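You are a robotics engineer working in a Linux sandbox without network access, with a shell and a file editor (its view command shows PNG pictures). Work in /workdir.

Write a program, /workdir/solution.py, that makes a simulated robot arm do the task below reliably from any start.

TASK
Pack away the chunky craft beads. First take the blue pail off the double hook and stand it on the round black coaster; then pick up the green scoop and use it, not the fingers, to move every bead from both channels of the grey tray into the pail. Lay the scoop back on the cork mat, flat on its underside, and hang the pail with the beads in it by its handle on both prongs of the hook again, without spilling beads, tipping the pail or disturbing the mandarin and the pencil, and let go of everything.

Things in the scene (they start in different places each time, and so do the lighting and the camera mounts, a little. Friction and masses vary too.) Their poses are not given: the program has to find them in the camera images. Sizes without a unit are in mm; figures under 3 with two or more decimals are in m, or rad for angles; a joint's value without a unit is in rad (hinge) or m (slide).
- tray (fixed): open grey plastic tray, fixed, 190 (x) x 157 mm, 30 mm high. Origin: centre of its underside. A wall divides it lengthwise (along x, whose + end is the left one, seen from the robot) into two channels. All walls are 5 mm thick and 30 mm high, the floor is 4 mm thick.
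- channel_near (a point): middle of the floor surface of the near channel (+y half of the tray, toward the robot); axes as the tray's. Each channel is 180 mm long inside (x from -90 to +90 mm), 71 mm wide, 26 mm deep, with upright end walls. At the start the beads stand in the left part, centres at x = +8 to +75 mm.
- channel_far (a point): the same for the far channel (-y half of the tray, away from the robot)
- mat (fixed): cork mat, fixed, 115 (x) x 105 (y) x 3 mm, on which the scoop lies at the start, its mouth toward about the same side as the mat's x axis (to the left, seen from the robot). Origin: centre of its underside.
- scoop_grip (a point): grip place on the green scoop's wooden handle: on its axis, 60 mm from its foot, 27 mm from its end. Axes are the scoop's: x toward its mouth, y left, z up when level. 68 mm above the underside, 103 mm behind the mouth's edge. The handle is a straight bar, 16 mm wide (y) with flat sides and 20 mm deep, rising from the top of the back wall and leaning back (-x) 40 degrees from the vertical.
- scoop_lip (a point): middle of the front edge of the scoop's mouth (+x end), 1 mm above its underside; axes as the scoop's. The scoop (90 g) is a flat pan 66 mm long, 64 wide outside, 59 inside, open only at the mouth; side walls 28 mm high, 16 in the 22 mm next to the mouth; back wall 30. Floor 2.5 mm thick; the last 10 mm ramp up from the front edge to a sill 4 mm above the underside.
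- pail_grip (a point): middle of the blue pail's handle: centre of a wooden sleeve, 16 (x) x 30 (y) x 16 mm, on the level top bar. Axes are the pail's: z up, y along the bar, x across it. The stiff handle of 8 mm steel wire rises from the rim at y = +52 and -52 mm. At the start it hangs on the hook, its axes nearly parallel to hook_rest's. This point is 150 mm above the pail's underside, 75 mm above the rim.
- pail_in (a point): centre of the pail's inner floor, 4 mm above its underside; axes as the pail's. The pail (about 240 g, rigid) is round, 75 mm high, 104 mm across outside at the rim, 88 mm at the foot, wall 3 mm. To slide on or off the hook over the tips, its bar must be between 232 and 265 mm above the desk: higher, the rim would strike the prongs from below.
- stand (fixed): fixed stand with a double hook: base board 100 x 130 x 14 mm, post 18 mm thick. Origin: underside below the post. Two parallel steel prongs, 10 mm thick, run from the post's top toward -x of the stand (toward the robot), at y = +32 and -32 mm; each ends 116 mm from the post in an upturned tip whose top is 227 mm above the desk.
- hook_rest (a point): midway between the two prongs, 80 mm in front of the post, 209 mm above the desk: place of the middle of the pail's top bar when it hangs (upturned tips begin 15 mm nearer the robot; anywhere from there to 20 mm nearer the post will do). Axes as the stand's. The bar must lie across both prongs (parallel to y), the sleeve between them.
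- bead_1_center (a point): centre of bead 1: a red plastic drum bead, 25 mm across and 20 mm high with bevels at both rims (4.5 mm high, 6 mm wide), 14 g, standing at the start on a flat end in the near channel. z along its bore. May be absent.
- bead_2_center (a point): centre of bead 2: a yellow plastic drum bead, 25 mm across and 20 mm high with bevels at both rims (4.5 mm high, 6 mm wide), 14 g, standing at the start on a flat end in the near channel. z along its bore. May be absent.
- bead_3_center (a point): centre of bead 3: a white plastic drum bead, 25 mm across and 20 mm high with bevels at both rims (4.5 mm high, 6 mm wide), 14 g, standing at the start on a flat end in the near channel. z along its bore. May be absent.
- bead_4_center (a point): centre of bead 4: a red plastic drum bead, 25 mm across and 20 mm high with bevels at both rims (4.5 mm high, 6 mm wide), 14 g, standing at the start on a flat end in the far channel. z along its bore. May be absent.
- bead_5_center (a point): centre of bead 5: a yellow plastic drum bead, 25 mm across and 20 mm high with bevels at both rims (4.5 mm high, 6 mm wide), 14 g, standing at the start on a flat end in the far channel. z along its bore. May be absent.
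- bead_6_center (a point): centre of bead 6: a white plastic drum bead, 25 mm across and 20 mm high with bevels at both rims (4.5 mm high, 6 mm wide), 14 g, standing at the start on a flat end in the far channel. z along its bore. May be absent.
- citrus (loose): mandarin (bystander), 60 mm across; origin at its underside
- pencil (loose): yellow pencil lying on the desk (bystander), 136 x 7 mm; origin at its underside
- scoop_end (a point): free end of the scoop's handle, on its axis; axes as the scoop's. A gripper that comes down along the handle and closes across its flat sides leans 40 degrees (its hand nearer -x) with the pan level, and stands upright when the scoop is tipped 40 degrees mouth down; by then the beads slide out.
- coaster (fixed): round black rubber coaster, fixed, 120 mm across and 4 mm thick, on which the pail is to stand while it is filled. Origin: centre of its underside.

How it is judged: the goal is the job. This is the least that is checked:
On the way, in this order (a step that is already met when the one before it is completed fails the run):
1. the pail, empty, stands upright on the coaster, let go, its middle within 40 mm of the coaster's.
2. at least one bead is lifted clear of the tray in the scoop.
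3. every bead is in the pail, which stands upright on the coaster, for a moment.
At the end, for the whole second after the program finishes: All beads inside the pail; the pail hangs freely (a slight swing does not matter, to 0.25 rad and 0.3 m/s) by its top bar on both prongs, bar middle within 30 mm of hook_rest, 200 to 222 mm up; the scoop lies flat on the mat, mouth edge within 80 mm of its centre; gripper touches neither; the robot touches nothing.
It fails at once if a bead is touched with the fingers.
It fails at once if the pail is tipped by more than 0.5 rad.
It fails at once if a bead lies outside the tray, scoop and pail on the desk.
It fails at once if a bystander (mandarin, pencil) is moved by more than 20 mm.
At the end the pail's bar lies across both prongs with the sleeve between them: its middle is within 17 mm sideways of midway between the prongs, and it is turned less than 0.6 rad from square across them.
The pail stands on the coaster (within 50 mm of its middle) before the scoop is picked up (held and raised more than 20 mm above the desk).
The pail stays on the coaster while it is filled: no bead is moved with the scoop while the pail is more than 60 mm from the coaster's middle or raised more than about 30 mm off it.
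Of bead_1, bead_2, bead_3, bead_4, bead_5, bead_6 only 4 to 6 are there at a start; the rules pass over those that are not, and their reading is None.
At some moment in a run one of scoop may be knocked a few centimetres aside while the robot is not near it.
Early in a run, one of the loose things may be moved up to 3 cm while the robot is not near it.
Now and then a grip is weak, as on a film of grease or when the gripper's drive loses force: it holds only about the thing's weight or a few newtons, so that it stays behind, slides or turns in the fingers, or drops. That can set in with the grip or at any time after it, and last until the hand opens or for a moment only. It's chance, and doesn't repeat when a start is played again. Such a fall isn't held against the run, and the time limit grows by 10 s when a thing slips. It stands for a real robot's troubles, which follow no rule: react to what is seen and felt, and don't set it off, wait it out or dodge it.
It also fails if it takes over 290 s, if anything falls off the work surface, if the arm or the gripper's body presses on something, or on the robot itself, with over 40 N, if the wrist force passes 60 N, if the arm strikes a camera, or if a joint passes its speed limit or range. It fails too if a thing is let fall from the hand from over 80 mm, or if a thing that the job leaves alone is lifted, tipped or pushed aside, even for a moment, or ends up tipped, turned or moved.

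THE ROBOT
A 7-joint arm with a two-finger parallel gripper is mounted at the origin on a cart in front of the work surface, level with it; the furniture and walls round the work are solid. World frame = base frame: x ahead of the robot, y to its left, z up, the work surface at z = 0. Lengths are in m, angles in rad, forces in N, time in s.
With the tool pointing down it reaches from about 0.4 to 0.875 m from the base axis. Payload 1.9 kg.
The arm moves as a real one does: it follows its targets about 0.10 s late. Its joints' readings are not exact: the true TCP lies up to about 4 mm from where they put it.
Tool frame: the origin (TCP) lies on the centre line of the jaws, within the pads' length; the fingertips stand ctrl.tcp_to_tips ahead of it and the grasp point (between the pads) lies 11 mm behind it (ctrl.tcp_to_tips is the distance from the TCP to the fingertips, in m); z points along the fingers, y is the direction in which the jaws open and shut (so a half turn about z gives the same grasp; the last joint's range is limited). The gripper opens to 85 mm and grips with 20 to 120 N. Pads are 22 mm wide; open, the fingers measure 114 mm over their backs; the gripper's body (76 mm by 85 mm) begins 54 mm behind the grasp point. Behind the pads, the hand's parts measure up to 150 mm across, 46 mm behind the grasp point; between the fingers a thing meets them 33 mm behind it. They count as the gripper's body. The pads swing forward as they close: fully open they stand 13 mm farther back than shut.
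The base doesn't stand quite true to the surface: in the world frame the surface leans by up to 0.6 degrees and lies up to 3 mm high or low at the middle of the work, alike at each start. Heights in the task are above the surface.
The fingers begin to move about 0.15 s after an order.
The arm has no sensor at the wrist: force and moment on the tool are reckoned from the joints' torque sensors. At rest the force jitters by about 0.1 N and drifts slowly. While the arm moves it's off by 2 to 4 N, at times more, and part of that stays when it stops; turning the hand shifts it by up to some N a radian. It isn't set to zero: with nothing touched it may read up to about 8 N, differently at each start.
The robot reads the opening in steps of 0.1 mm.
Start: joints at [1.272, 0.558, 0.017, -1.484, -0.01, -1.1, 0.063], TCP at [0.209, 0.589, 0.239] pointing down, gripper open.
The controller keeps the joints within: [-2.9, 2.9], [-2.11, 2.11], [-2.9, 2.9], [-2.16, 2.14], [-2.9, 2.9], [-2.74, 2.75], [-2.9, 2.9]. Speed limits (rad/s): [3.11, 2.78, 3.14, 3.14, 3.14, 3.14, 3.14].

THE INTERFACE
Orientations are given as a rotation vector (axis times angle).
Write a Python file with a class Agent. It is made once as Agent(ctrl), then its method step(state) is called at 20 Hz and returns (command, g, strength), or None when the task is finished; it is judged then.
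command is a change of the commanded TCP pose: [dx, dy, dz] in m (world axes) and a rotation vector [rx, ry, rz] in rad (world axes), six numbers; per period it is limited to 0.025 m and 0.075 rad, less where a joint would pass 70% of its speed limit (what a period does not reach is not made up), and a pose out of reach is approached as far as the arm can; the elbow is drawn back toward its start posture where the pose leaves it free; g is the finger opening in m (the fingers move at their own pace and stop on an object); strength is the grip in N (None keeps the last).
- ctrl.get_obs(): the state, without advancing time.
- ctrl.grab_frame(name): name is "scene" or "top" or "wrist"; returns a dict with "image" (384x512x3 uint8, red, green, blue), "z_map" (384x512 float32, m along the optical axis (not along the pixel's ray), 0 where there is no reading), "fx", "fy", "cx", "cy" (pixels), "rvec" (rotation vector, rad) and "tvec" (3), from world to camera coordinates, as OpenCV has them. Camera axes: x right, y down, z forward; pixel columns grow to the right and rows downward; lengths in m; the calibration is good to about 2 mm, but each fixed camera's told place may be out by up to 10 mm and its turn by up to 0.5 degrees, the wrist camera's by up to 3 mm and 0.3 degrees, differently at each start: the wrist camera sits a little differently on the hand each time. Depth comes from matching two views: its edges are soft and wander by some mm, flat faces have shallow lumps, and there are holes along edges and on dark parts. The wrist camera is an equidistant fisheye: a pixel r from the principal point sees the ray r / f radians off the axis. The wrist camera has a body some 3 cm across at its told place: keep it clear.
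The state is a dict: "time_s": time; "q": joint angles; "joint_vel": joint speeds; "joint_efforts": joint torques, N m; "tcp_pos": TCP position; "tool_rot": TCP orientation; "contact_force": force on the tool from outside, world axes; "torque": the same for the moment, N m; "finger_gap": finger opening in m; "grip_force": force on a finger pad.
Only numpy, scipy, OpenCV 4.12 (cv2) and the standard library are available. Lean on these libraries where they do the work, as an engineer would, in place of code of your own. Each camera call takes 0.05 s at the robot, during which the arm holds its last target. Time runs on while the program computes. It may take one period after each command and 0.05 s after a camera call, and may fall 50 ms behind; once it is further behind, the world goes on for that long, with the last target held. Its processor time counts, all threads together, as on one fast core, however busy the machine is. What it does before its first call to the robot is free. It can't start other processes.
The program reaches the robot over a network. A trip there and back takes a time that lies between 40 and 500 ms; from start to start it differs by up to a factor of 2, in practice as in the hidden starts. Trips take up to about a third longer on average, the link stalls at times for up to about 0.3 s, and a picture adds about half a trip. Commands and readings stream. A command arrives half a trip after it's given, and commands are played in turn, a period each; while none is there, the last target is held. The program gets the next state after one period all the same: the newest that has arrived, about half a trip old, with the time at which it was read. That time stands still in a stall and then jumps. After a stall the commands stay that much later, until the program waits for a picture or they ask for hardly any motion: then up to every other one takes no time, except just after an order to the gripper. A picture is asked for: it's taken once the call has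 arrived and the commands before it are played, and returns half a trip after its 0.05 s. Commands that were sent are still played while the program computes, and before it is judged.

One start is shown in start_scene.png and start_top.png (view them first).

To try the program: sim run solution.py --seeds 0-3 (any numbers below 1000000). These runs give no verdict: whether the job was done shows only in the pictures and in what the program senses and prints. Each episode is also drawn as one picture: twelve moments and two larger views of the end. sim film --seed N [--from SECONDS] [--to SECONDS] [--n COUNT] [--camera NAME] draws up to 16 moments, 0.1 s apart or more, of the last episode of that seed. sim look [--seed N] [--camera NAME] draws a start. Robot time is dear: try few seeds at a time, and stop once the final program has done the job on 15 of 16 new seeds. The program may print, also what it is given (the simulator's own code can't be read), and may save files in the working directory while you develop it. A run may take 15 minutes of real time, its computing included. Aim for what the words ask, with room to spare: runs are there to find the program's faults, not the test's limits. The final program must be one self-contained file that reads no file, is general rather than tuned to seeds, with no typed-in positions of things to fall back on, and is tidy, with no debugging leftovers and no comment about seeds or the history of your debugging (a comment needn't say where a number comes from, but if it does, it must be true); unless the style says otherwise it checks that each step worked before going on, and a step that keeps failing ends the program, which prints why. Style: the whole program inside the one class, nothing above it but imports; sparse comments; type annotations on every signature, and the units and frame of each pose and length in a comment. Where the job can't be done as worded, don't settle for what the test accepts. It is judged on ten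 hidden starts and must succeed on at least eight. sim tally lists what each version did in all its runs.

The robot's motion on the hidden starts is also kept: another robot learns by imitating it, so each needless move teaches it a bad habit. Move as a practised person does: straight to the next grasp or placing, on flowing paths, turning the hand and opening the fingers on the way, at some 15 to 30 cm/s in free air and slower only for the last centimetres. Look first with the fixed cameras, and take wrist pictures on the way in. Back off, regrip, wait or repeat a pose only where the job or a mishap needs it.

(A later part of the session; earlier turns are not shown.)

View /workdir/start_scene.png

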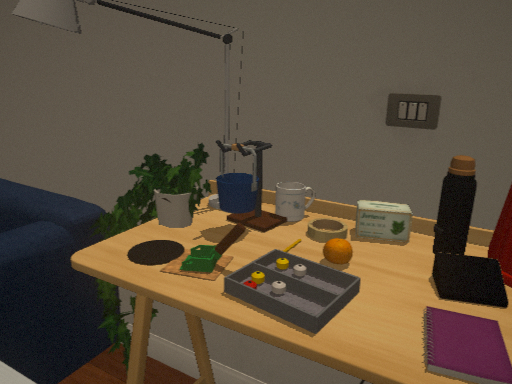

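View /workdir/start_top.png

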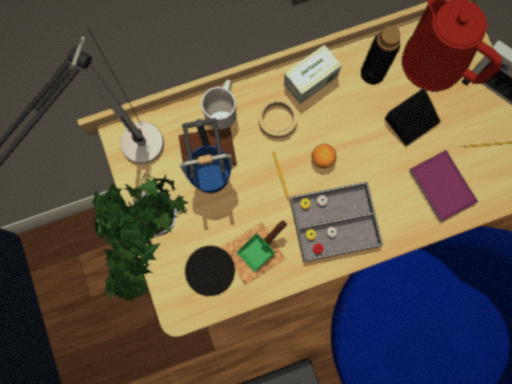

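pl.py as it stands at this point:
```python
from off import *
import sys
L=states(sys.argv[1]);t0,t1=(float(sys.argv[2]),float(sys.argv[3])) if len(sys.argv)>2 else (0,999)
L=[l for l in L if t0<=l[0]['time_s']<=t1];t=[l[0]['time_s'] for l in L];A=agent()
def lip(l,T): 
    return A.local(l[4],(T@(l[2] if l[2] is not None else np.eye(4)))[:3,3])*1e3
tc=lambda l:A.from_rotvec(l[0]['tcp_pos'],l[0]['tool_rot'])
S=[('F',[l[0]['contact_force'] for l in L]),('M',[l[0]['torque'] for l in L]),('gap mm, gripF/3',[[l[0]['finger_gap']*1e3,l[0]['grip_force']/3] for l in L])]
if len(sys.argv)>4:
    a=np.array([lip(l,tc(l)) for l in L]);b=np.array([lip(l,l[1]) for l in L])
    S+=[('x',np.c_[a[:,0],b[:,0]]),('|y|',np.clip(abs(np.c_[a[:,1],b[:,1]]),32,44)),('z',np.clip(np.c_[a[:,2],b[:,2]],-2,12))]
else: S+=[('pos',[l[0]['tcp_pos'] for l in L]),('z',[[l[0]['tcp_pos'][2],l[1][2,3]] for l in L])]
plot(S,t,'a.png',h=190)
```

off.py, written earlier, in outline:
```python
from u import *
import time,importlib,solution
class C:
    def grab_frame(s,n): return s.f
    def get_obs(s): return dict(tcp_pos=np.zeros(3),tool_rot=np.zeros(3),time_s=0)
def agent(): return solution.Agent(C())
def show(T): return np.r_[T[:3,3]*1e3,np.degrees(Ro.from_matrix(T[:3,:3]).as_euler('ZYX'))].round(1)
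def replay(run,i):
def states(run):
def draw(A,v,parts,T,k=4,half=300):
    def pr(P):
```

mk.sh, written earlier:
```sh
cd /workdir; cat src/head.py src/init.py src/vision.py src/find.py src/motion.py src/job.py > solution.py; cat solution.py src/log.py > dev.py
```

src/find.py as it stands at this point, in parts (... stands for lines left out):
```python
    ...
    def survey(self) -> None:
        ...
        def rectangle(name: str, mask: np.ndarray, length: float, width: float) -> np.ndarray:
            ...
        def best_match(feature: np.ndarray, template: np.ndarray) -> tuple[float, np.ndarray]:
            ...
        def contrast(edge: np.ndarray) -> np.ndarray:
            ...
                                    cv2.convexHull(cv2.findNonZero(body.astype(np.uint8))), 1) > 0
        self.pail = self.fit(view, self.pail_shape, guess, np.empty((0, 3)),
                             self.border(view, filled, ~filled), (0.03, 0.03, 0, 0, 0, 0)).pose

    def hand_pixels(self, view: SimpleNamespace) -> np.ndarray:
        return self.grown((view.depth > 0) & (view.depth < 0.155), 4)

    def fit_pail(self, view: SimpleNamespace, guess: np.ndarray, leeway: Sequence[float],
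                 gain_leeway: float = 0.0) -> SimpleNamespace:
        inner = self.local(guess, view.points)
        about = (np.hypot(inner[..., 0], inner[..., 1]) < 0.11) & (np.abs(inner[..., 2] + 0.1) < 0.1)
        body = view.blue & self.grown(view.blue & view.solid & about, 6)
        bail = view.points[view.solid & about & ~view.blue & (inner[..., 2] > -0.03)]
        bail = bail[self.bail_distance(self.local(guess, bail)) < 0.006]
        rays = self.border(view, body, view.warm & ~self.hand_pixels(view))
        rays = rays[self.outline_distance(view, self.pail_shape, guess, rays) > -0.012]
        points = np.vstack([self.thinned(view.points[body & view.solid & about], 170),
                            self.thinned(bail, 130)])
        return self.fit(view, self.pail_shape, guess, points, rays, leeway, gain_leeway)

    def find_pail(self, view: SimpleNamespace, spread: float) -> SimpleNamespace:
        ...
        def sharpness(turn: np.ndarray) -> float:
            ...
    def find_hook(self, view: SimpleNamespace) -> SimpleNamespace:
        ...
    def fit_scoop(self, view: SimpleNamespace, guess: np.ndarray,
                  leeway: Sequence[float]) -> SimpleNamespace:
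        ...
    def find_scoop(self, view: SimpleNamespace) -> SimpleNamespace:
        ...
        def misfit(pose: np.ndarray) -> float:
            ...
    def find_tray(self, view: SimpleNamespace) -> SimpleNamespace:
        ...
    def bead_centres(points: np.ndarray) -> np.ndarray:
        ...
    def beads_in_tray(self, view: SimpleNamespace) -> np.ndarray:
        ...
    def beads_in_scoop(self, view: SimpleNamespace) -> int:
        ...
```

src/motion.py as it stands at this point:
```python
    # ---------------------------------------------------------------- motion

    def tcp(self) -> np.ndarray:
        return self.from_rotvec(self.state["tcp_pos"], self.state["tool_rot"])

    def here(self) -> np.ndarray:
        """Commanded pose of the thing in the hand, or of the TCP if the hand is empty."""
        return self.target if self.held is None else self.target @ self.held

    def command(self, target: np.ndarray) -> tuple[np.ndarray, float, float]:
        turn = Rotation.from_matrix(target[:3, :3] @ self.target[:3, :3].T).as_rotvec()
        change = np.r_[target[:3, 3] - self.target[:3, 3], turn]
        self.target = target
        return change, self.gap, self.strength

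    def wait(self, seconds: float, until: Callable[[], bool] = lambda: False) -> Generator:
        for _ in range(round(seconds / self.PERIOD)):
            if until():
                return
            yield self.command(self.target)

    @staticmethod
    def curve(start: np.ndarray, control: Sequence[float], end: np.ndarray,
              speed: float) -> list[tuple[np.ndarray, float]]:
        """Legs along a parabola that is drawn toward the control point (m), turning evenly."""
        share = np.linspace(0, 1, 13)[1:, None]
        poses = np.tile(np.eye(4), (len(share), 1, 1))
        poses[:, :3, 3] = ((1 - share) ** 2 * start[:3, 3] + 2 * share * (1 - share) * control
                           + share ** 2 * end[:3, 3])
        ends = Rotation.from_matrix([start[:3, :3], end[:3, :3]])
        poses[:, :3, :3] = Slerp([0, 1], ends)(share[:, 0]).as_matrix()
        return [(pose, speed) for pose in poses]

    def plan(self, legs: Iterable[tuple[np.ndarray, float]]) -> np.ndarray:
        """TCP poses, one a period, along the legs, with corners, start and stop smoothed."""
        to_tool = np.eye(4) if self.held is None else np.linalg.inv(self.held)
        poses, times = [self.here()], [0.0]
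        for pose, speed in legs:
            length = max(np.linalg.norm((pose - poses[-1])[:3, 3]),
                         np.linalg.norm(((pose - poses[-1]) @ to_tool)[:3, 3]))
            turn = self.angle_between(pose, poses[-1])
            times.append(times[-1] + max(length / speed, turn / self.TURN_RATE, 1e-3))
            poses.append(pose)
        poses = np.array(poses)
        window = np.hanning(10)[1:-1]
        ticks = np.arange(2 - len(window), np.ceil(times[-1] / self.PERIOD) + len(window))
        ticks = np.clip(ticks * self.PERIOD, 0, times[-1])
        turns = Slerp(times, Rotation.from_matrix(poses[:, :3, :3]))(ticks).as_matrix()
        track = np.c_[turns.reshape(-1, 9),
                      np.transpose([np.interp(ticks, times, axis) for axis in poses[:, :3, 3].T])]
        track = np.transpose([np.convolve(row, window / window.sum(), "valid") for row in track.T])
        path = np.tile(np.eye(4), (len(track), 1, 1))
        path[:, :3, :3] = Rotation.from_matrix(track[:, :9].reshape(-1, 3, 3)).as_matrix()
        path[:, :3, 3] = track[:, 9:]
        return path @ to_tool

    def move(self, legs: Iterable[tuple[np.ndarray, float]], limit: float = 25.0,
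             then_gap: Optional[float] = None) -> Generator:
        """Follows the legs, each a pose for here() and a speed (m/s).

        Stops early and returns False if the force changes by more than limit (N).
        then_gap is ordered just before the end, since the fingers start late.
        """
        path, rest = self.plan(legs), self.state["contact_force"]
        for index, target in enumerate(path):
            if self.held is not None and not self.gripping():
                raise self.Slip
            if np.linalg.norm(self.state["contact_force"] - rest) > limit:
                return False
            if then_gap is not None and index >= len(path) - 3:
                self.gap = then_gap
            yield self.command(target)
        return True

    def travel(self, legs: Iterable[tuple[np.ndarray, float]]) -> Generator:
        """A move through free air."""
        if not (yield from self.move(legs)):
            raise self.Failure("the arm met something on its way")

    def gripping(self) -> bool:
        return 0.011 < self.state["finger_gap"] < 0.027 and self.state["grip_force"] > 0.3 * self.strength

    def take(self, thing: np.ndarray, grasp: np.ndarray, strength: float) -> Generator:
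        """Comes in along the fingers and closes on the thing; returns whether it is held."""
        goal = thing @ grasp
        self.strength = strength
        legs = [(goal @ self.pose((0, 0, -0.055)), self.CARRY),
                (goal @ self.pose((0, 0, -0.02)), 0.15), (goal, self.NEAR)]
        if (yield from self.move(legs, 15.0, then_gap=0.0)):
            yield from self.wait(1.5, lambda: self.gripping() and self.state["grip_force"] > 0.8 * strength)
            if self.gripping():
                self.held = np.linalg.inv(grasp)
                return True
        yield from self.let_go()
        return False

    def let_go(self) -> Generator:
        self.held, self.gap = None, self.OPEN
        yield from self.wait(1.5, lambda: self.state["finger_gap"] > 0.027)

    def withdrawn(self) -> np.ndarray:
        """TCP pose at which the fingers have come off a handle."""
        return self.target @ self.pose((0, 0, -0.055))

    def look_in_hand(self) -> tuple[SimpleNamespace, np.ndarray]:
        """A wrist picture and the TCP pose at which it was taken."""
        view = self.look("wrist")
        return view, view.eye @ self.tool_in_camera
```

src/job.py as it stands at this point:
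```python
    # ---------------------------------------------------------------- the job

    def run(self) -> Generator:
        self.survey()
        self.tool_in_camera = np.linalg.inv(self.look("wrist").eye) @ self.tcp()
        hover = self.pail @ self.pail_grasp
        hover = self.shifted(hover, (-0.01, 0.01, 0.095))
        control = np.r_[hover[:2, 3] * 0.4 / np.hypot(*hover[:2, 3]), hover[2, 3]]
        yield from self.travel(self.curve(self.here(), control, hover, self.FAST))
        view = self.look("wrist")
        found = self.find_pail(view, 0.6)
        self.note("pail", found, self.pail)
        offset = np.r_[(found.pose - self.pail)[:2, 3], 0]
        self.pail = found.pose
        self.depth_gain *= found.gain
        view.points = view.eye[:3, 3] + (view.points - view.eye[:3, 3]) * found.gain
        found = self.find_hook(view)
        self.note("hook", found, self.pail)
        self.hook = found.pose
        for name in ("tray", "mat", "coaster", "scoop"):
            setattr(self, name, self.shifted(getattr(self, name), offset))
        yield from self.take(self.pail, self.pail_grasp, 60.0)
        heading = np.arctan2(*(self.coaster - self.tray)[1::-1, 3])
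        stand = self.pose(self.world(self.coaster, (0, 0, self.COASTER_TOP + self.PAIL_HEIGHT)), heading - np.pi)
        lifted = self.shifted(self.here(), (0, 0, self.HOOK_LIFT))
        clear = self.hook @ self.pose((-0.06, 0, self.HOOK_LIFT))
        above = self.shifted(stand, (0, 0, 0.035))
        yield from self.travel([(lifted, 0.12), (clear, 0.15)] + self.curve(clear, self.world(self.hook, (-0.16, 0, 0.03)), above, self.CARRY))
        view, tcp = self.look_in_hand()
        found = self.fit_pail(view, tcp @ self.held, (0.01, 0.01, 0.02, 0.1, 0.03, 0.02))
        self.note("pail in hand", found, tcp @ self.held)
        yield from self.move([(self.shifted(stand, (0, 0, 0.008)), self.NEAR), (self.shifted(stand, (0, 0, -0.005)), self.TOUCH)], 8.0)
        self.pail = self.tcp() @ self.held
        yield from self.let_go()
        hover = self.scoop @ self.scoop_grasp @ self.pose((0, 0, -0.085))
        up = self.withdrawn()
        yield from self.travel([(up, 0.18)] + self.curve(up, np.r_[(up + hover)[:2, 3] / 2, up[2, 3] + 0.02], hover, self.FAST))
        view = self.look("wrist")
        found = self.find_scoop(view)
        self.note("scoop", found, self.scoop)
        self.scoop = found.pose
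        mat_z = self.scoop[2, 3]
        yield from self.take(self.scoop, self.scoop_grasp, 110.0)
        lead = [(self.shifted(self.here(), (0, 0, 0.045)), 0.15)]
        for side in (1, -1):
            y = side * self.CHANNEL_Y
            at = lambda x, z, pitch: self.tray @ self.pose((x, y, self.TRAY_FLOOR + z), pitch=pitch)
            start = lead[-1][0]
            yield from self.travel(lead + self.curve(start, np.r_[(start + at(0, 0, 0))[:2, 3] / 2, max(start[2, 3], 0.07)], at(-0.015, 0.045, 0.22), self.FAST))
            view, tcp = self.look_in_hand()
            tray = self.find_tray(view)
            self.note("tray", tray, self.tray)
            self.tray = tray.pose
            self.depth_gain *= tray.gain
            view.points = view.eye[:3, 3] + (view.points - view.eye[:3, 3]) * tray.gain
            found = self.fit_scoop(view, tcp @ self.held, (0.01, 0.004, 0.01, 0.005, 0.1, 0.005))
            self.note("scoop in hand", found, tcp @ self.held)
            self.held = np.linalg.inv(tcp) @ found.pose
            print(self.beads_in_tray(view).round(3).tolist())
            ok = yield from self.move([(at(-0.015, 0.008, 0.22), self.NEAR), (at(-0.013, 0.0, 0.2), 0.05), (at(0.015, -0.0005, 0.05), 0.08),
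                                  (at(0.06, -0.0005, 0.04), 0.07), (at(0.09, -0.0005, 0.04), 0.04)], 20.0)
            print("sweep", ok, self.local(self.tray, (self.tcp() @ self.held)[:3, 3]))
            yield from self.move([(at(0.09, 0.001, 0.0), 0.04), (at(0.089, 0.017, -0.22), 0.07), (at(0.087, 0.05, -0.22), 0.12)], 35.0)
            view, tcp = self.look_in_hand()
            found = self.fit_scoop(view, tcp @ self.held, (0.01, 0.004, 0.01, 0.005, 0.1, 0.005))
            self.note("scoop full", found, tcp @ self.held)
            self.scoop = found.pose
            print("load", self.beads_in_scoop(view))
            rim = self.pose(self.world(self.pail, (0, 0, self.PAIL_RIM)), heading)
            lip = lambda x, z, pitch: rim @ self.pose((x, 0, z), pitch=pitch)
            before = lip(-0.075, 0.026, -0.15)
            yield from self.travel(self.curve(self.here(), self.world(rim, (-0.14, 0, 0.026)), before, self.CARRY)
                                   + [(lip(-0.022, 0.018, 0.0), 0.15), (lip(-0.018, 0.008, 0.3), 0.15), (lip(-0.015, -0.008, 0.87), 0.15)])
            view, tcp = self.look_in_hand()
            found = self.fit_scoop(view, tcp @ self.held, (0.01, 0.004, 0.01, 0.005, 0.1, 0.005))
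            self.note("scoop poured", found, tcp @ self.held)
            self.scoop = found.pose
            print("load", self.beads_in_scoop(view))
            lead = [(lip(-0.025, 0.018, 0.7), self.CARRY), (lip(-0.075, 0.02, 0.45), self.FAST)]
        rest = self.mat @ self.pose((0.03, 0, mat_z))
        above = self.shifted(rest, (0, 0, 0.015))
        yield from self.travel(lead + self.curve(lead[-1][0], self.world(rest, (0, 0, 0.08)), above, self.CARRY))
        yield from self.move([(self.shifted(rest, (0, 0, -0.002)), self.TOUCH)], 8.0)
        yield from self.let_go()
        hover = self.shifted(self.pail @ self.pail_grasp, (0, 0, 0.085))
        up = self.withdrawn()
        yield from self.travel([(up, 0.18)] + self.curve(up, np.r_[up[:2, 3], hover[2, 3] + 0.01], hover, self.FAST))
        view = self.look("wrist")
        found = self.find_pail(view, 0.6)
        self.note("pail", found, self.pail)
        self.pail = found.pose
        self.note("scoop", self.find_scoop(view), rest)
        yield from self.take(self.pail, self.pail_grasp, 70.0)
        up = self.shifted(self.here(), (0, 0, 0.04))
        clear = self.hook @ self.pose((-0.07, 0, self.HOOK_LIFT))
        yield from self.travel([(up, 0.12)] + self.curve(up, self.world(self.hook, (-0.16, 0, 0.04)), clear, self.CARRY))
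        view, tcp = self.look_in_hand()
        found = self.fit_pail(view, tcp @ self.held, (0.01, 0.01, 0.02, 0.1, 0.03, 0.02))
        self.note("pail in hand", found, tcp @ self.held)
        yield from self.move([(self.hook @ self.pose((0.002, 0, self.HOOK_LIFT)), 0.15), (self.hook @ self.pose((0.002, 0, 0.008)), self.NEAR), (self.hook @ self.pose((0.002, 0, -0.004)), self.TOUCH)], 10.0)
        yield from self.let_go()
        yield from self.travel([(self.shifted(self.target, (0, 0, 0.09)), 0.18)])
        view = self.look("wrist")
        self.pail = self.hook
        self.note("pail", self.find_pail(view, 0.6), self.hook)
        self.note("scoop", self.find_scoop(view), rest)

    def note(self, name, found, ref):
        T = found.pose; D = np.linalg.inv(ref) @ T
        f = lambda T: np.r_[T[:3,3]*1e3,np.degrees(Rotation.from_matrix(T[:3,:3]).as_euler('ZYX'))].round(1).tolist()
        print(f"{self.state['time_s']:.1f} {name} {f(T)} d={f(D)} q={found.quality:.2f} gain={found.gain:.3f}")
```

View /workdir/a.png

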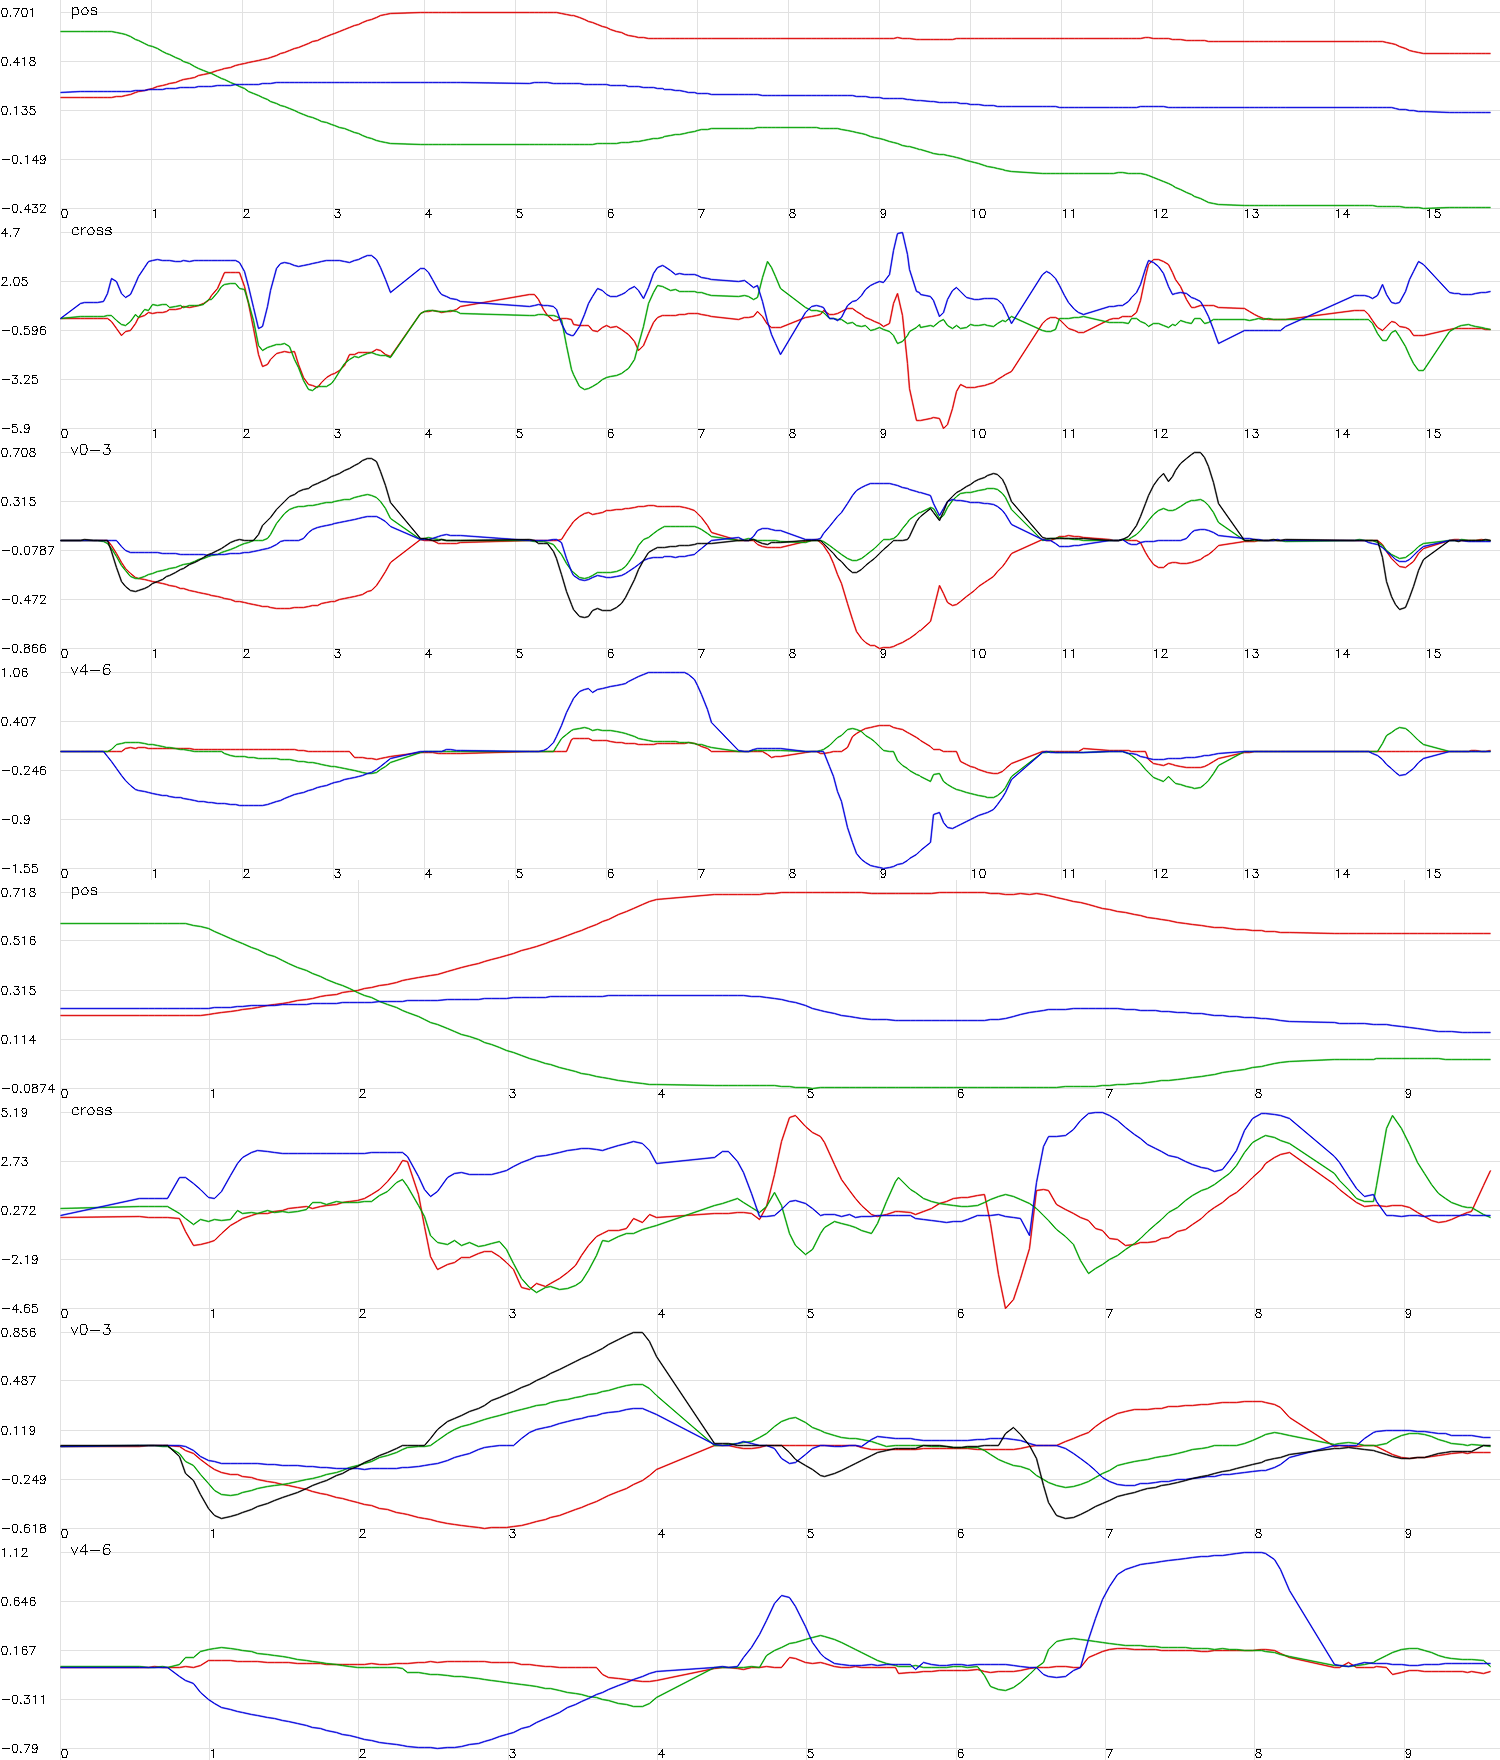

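```bash
cd /workdir; python3 - <<'E'
s=open('src/find.py').read()
s=s.replace('''    def fit_pail(''','''    @staticmethod
    def desk_level(view: SimpleNamespace, place: np.ndarray) -> float:
        """World z (m) of the desk around a pose."""
        points = view.points[view.solid & view.warm]
        away = np.linalg.norm(points[:, :2] - place[:2, 3], axis=1)
        heights = points[(away > 0.075) & (away < 0.13) & (np.abs(points[:, 2]) < 0.012), 2]
        return float(np.median(heights)) if len(heights) > 100 else float(place[2, 3])

    def fit_pail(''',1)
open('src/find.py','w').write(s)
s=open('src/job.py').read()
s=s.replace('''        yield from self.move([(self.shifted(stand, (0, 0, 0.008)), self.NEAR), (self.shifted(stand, (0, 0, -0.005)), self.TOUCH)], 8.0)
''','''        self.held = np.linalg.inv(tcp) @ found.pose
        level = self.desk_level(view, self.coaster)
        print("level", level)
        stand = self.shifted(stand, (0, 0, level + 0.001))
        yield from self.move([(self.shifted(stand, (0, 0, 0.006)), self.NEAR), (stand, self.TOUCH)], 8.0, self.OPEN)
''')
s=s.replace("mat_z = self.scoop[2, 3]","mat_z = self.scoop[2, 3]; print('level', self.desk_level(view, self.mat))")
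s=s.replace("(0, 0, -0.002)), self.TOUCH)], 8.0)","(0, 0, 0.001)), self.TOUCH)], 8.0, self.OPEN)").replace("(0.002, 0, -0.004)), self.TOUCH)], 10.0)","(0.002, 0, 0.001)), self.TOUCH)], 10.0, self.OPEN)")
s=s.replace("self.scoop_grasp, 110.0","self.scoop_grasp, 70.0")
s=s.replace('''[(at(-0.015, 0.008, 0.22), self.NEAR), (at(-0.013, 0.0, 0.2), 0.05), (at(0.015, -0.0005, 0.05), 0.08),
                                  (at(0.06, -0.0005, 0.04), 0.07), (at(0.09, -0.0005, 0.04), 0.04)], 20.0)''','''[(at(-0.015, 0.008, 0.22), self.NEAR), (at(-0.011, 0.002, 0.2), 0.05), (at(0.015, 0.001, 0.05), 0.08),
                                  (at(0.05, 0.001, 0.04), 0.06), (at(0.088, 0.001, 0.04), 0.03)], 15.0)''')
s=s.replace("(at(0.09, 0.001, 0.0), 0.04), (at(0.089, 0.017, -0.22), 0.07)","(at(0.088, 0.003, 0.0), 0.04), (at(0.088, 0.019, -0.22), 0.07)")
s=s.replace('''        yield from self.move([(self.hook @ self.pose((0.002, 0, self.HOOK_LIFT))''','''        self.held = np.linalg.inv(tcp) @ found.pose
        yield from self.move([(self.hook @ self.pose((0.002, 0, self.HOOK_LIFT))''')
open('src/job.py','w').write(s)
s=open('src/motion.py').read()
s=s.replace("len(path) - 3","len(path) - 1").replace("if self.held is not None and not self.gripping():","if self.held is not None and self.gap == 0 and not self.gripping():")
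open('src/motion.py','w').write(s)
E
sh mk.sh; sim run dev.py --seeds 0
```

```text
seed 0: ran (47.51 s, 1.23 s of it while the program computed)
  peaks (forces smoothed over 0.04 s; joint_speed as a share of its limit): {'wrist_N': 15.48, 'joint_speed': 0.59}
  printed:
    /workdir/runs/001
    4.2 pail [713.3, -86.4, 205.1, -15.0, 0.9, -0.1] d=[-6.0, 0.6, -3.9, -15.0, 0.9, -0.1] q=0.91 gain=1.019
    4.2 hook [714.1, -90.2, 209.1, -12.5, 0.0, 0.0] d=[1.7, -3.4, 4.0, 2.5, -0.9, 0.1] q=0.99 gain=1.000
    8.6 pail in hand [547.6, 29.6, 198.5, -96.0, -0.6, 1.3] d=[-0.7, -2.5, 1.9, 0.4, -0.6, 0.7] q=0.86 gain=1.000
    level 0.000609569950029254
    12.6 scoop [518.4, -76.1, 1.6, 103.2, -0.5, -0.9] d=[2.0, -0.5, -1.4, -0.0, -0.5, -0.9] q=1.00 gain=1.000
    level -0.002118526492267847
    16.1 tray [500.8, -324.2, -2.6, 96.8, -0.4, 0.4] d=[1.5, -1.9, -2.6, 0.9, -0.4, 0.4] q=1.00 gain=0.999
    16.1 scoop in hand [463.7, -344.3, 50.6, 95.7, 12.6, 0.0] d=[-0.7, -0.8, 0.2, -0.1, 0.1, 0.1] q=1.00 gain=1.000
    [[0.065, 0.022], [0.019, -0.056], [0.058, -0.053], [0.07, -0.017], [0.017, 0.021], [0.059, 0.058]]
    sweep True [0.08536718 0.03777144 0.006161  ]
    20.5 scoop full [453.3, -242.0, 52.3, 96.9, -12.2, 0.4] d=[-1.0, -0.2, -0.5, -0.0, 0.8, -0.0] q=1.00 gain=1.000
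    load 3
    23.6 scoop poured [539.2, 22.8, 73.9, 82.8, 48.7, 0.4] d=[0.1, 0.1, 0.0, -0.0, 0.0, -0.0] q=1.00 gain=1.000
    load 0
    26.1 tray [500.8, -324.9, -2.4, 96.8, -0.4, 0.4] d=[-0.7, 0.1, 0.2, 0.0, 0.0, -0.0] q=1.00 gain=1.000
    26.1 scoop in hand [540.7, -330.1, 44.9, 96.7, 11.9, 0.6] d=[0.1, 0.1, 0.1, 0.1, -0.1, -0.0] q=1.00 gain=1.000
    [[0.058, -0.055], [0.07, -0.019], [0.017, -0.056]]
    sweep True [ 0.0791581  -0.03818351  0.00614643]
    30.6 scoop full [528.8, -233.1, 52.0, 97.0, -12.4, 0.4] d=[-0.7, -0.0, -0.5, 0.1, 0.6, -0.1] q=1.00 gain=1.000
    load 3
    33.6 scoop poured [540.4, 23.4, 74.1, 82.9, 48.6, 0.4] d=[-0.2, -0.1, -0.1, 0.1, 0.2, -0.1] q=1.00 gain=1.000
    load 0
    39.0 pail [548.1, 30.9, 158.0, -95.7, -0.1, -0.5] d=[-0.2, 2.3, 0.0, 1.9, -0.1, -0.5] q=0.97 gain=0.992
    39.0 scoop [542.9, -114.4, 9.4, 93.3, -9.1, -0.2] d=[-49.8, -11.8, 7.8, -0.2, -9.1, -0.2] q=0.96 gain=1.000
    42.9 pail in hand [644.0, -75.5, 254.5, -12.8, -0.8, -0.1] d=[-0.5, -0.8, -0.1, 0.2, -0.5, -0.3] q=0.91 gain=1.000
    45.9 pail [718.2, -91.8, 202.6, -10.2, 0.4, -0.0] d=[4.4, -0.7, -6.5, 2.3, 0.4, -0.0] q=0.84 gain=1.011
    45.9 scoop [549.3, -185.2, 1.9, -84.7, 3.8, 1.5] d=[-120.8, -13.9, 0.3, -178.1, 3.8, 1.5] q=0.94 gain=1.000
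seed 0 drawn, picture: /workdir/pics/film_11_0.png
1 run
```

```bash
cd /workdir; python3 pl.py 001 14 32 s; python3 -c "
from off import *
import glob
sheet([load(f)[1]['image'][...,::-1] for f in sorted(glob.glob('runs/001/[0-9]*.pkl'))[2:]],4,'b.png')"
```

View /workdir/a.png

View /workdir/b.png

View /workdir/pics/film_11_0.png

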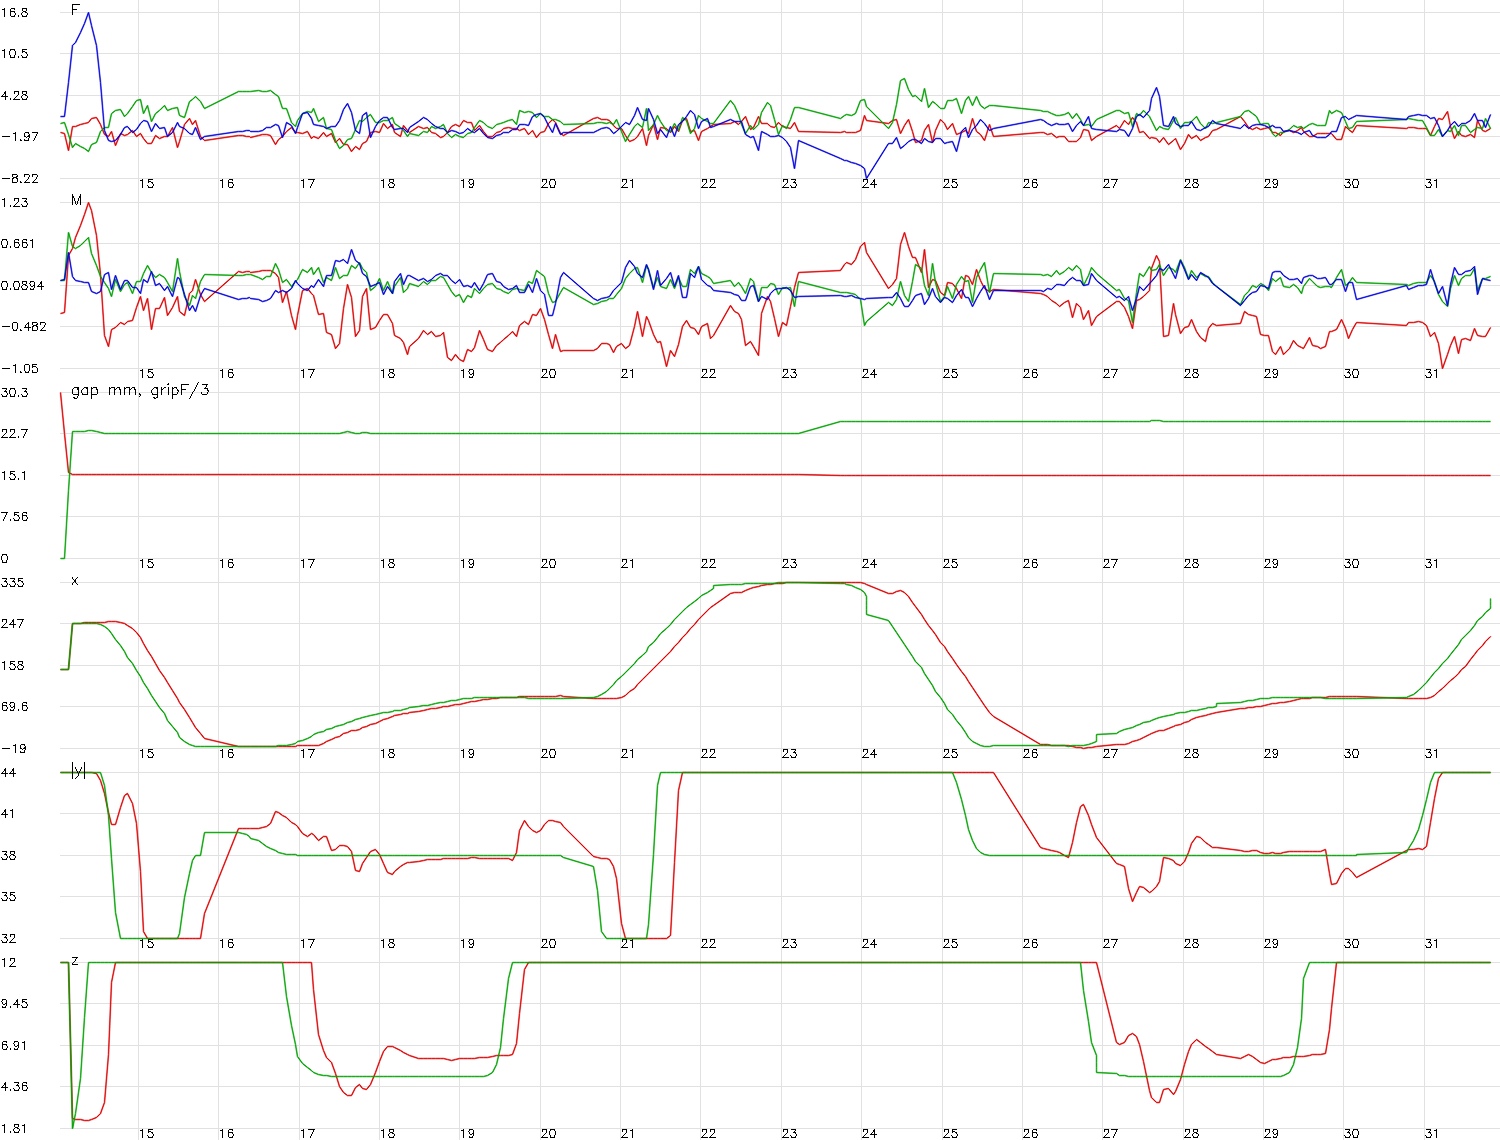

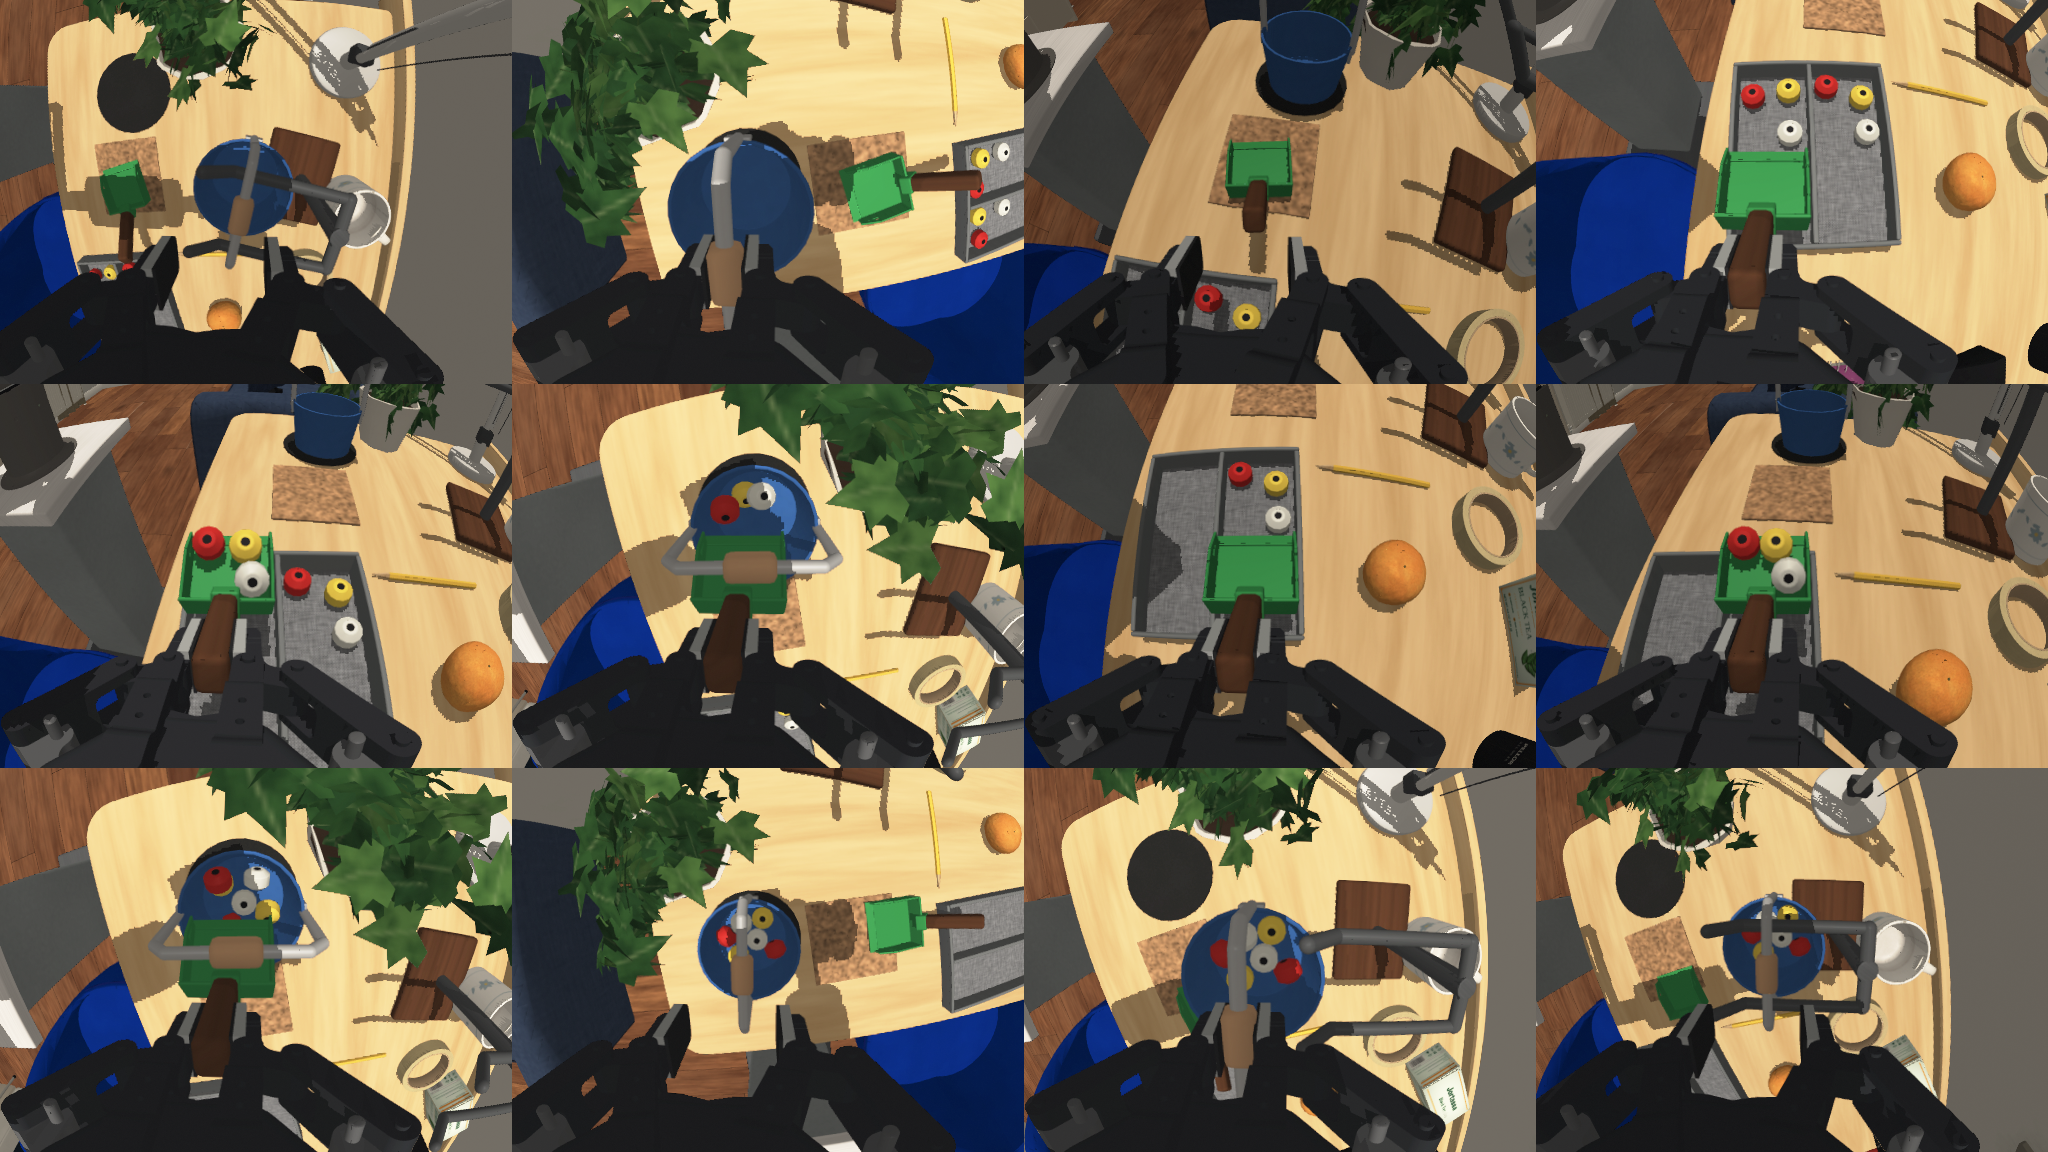

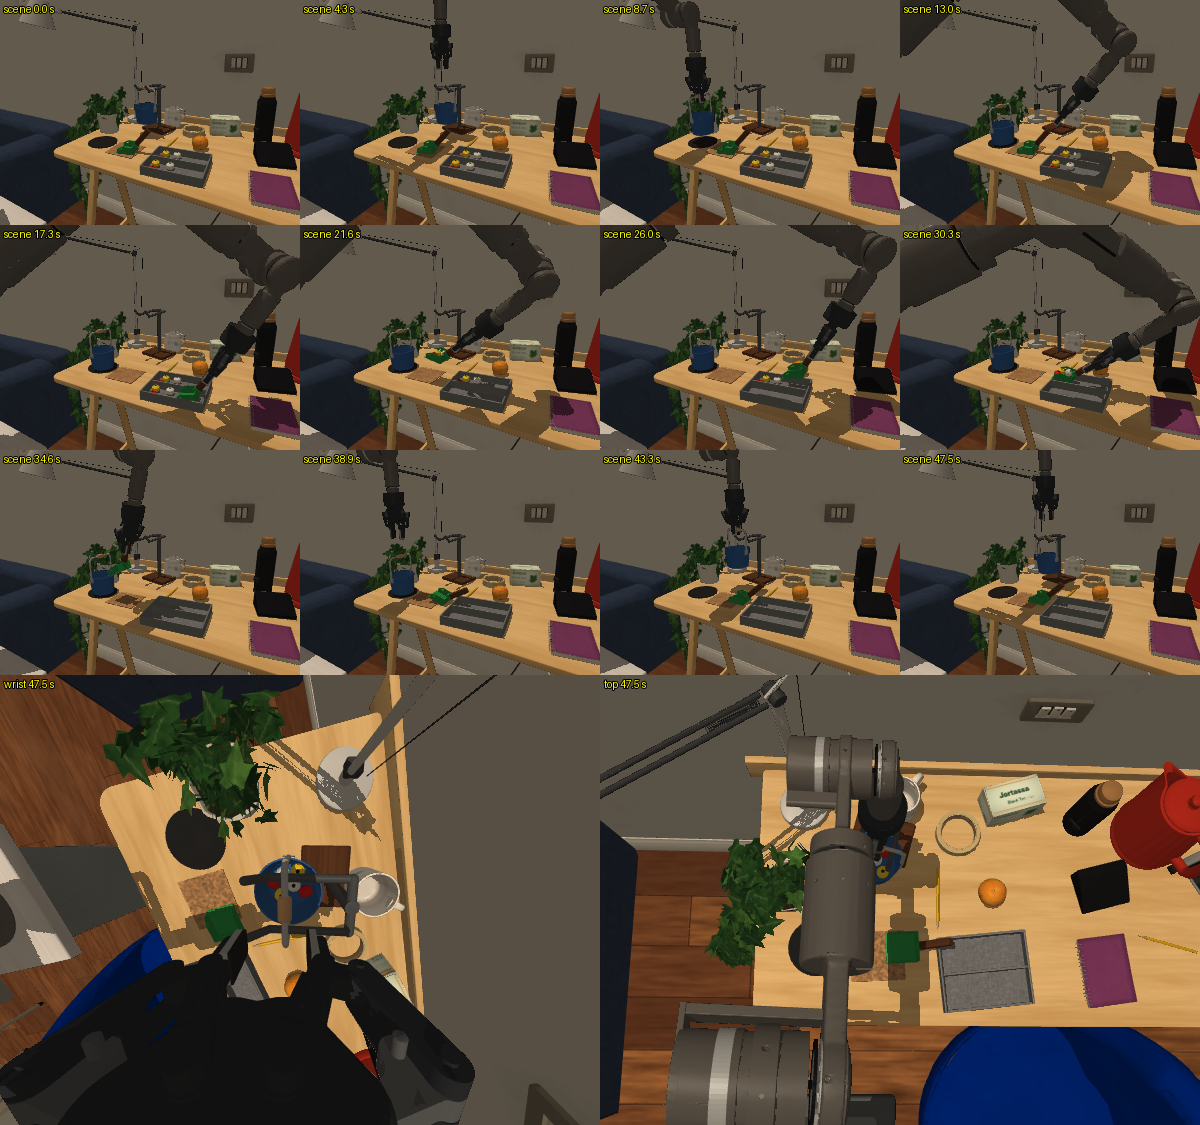

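```bash
cd /workdir; sim film --seed 0 --from 35.5 --to 39.2 --n 16; python3 pl.py 001 32 48
```

```text
picture: /workdir/pics/part_0_0.png
```

View /workdir/pics/part_0_0.png

View /workdir/a.png

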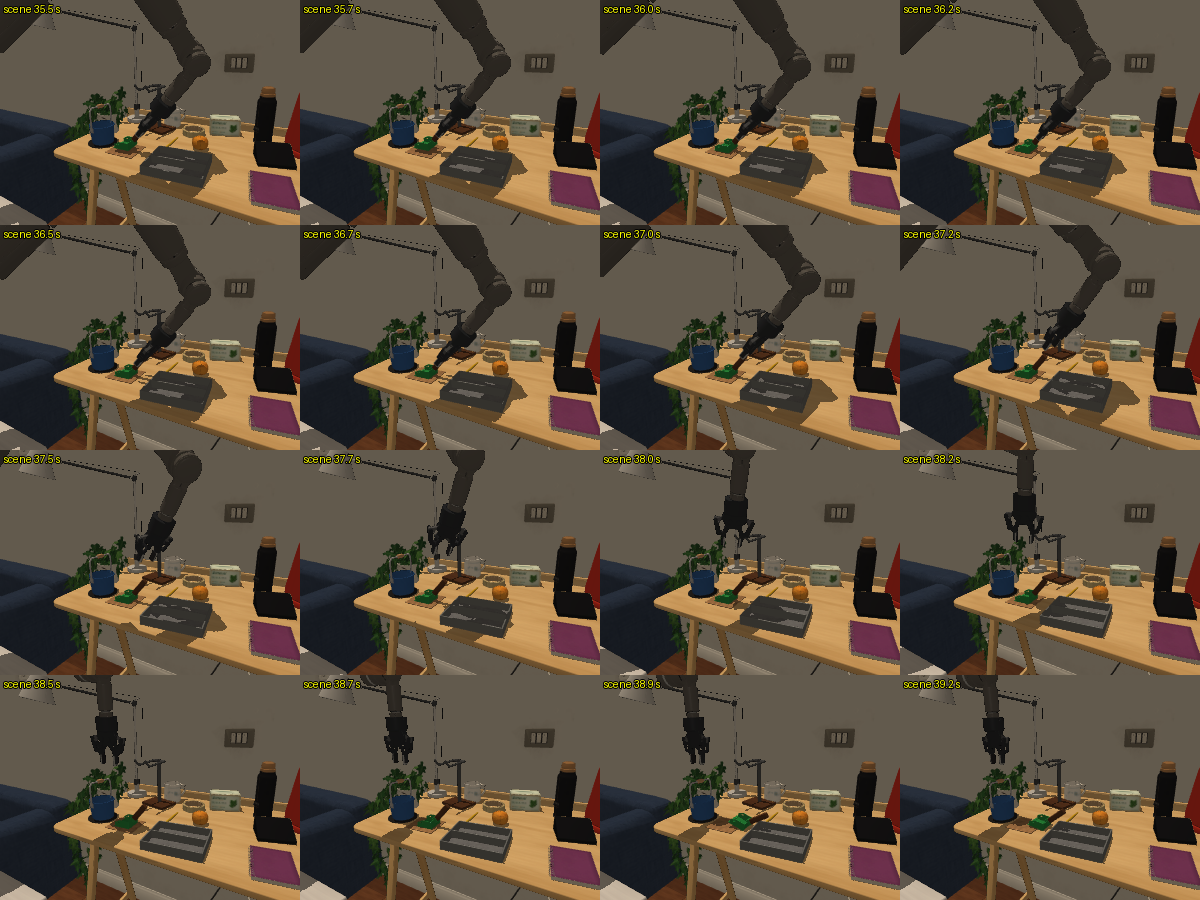

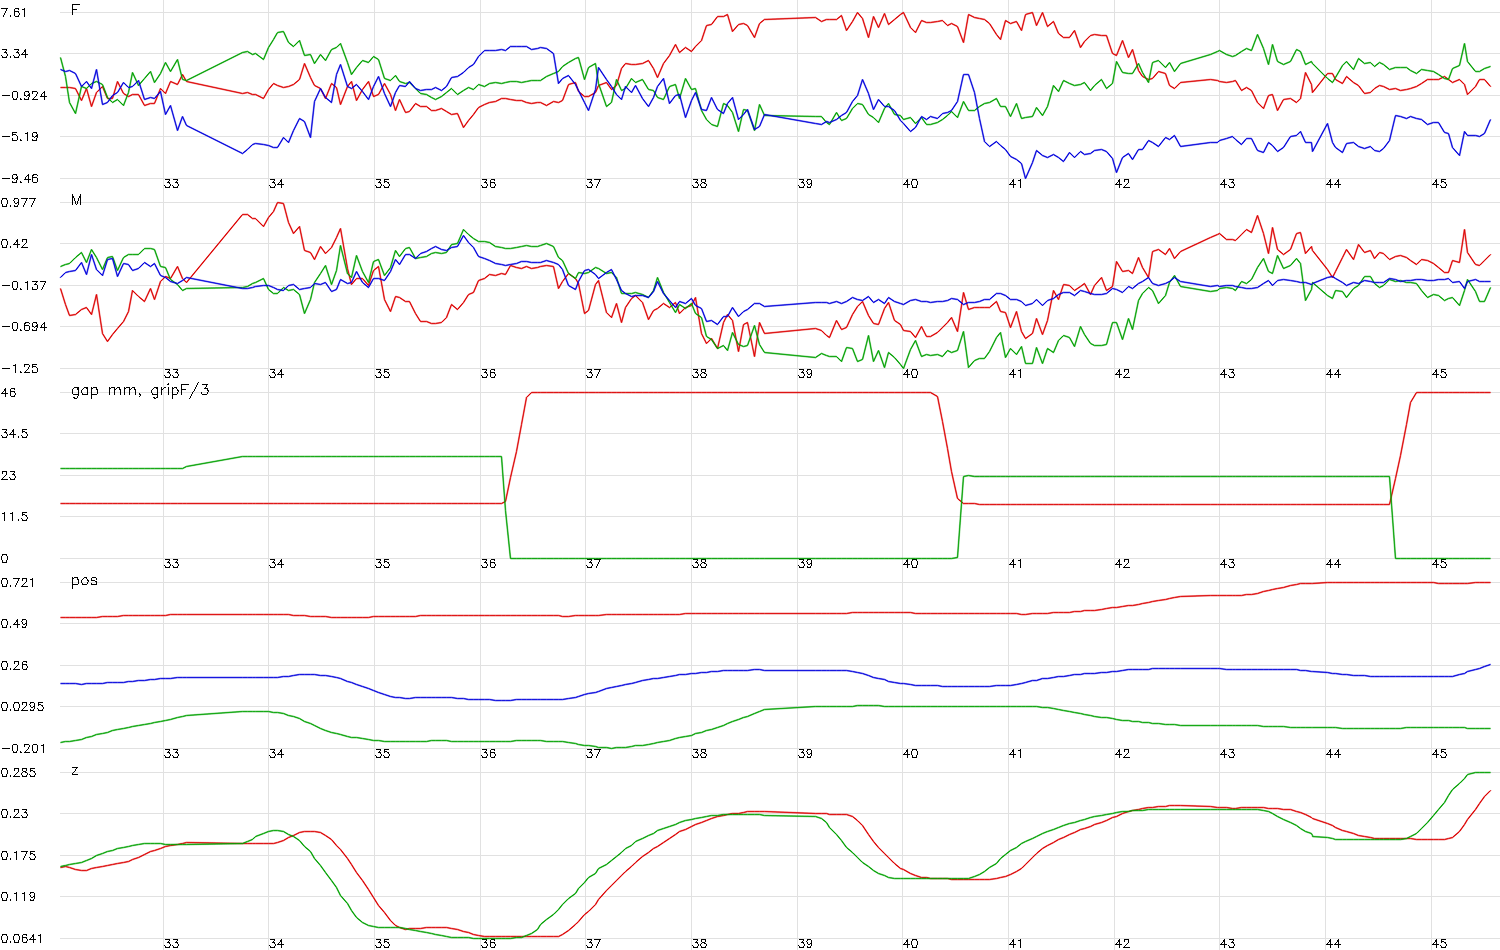

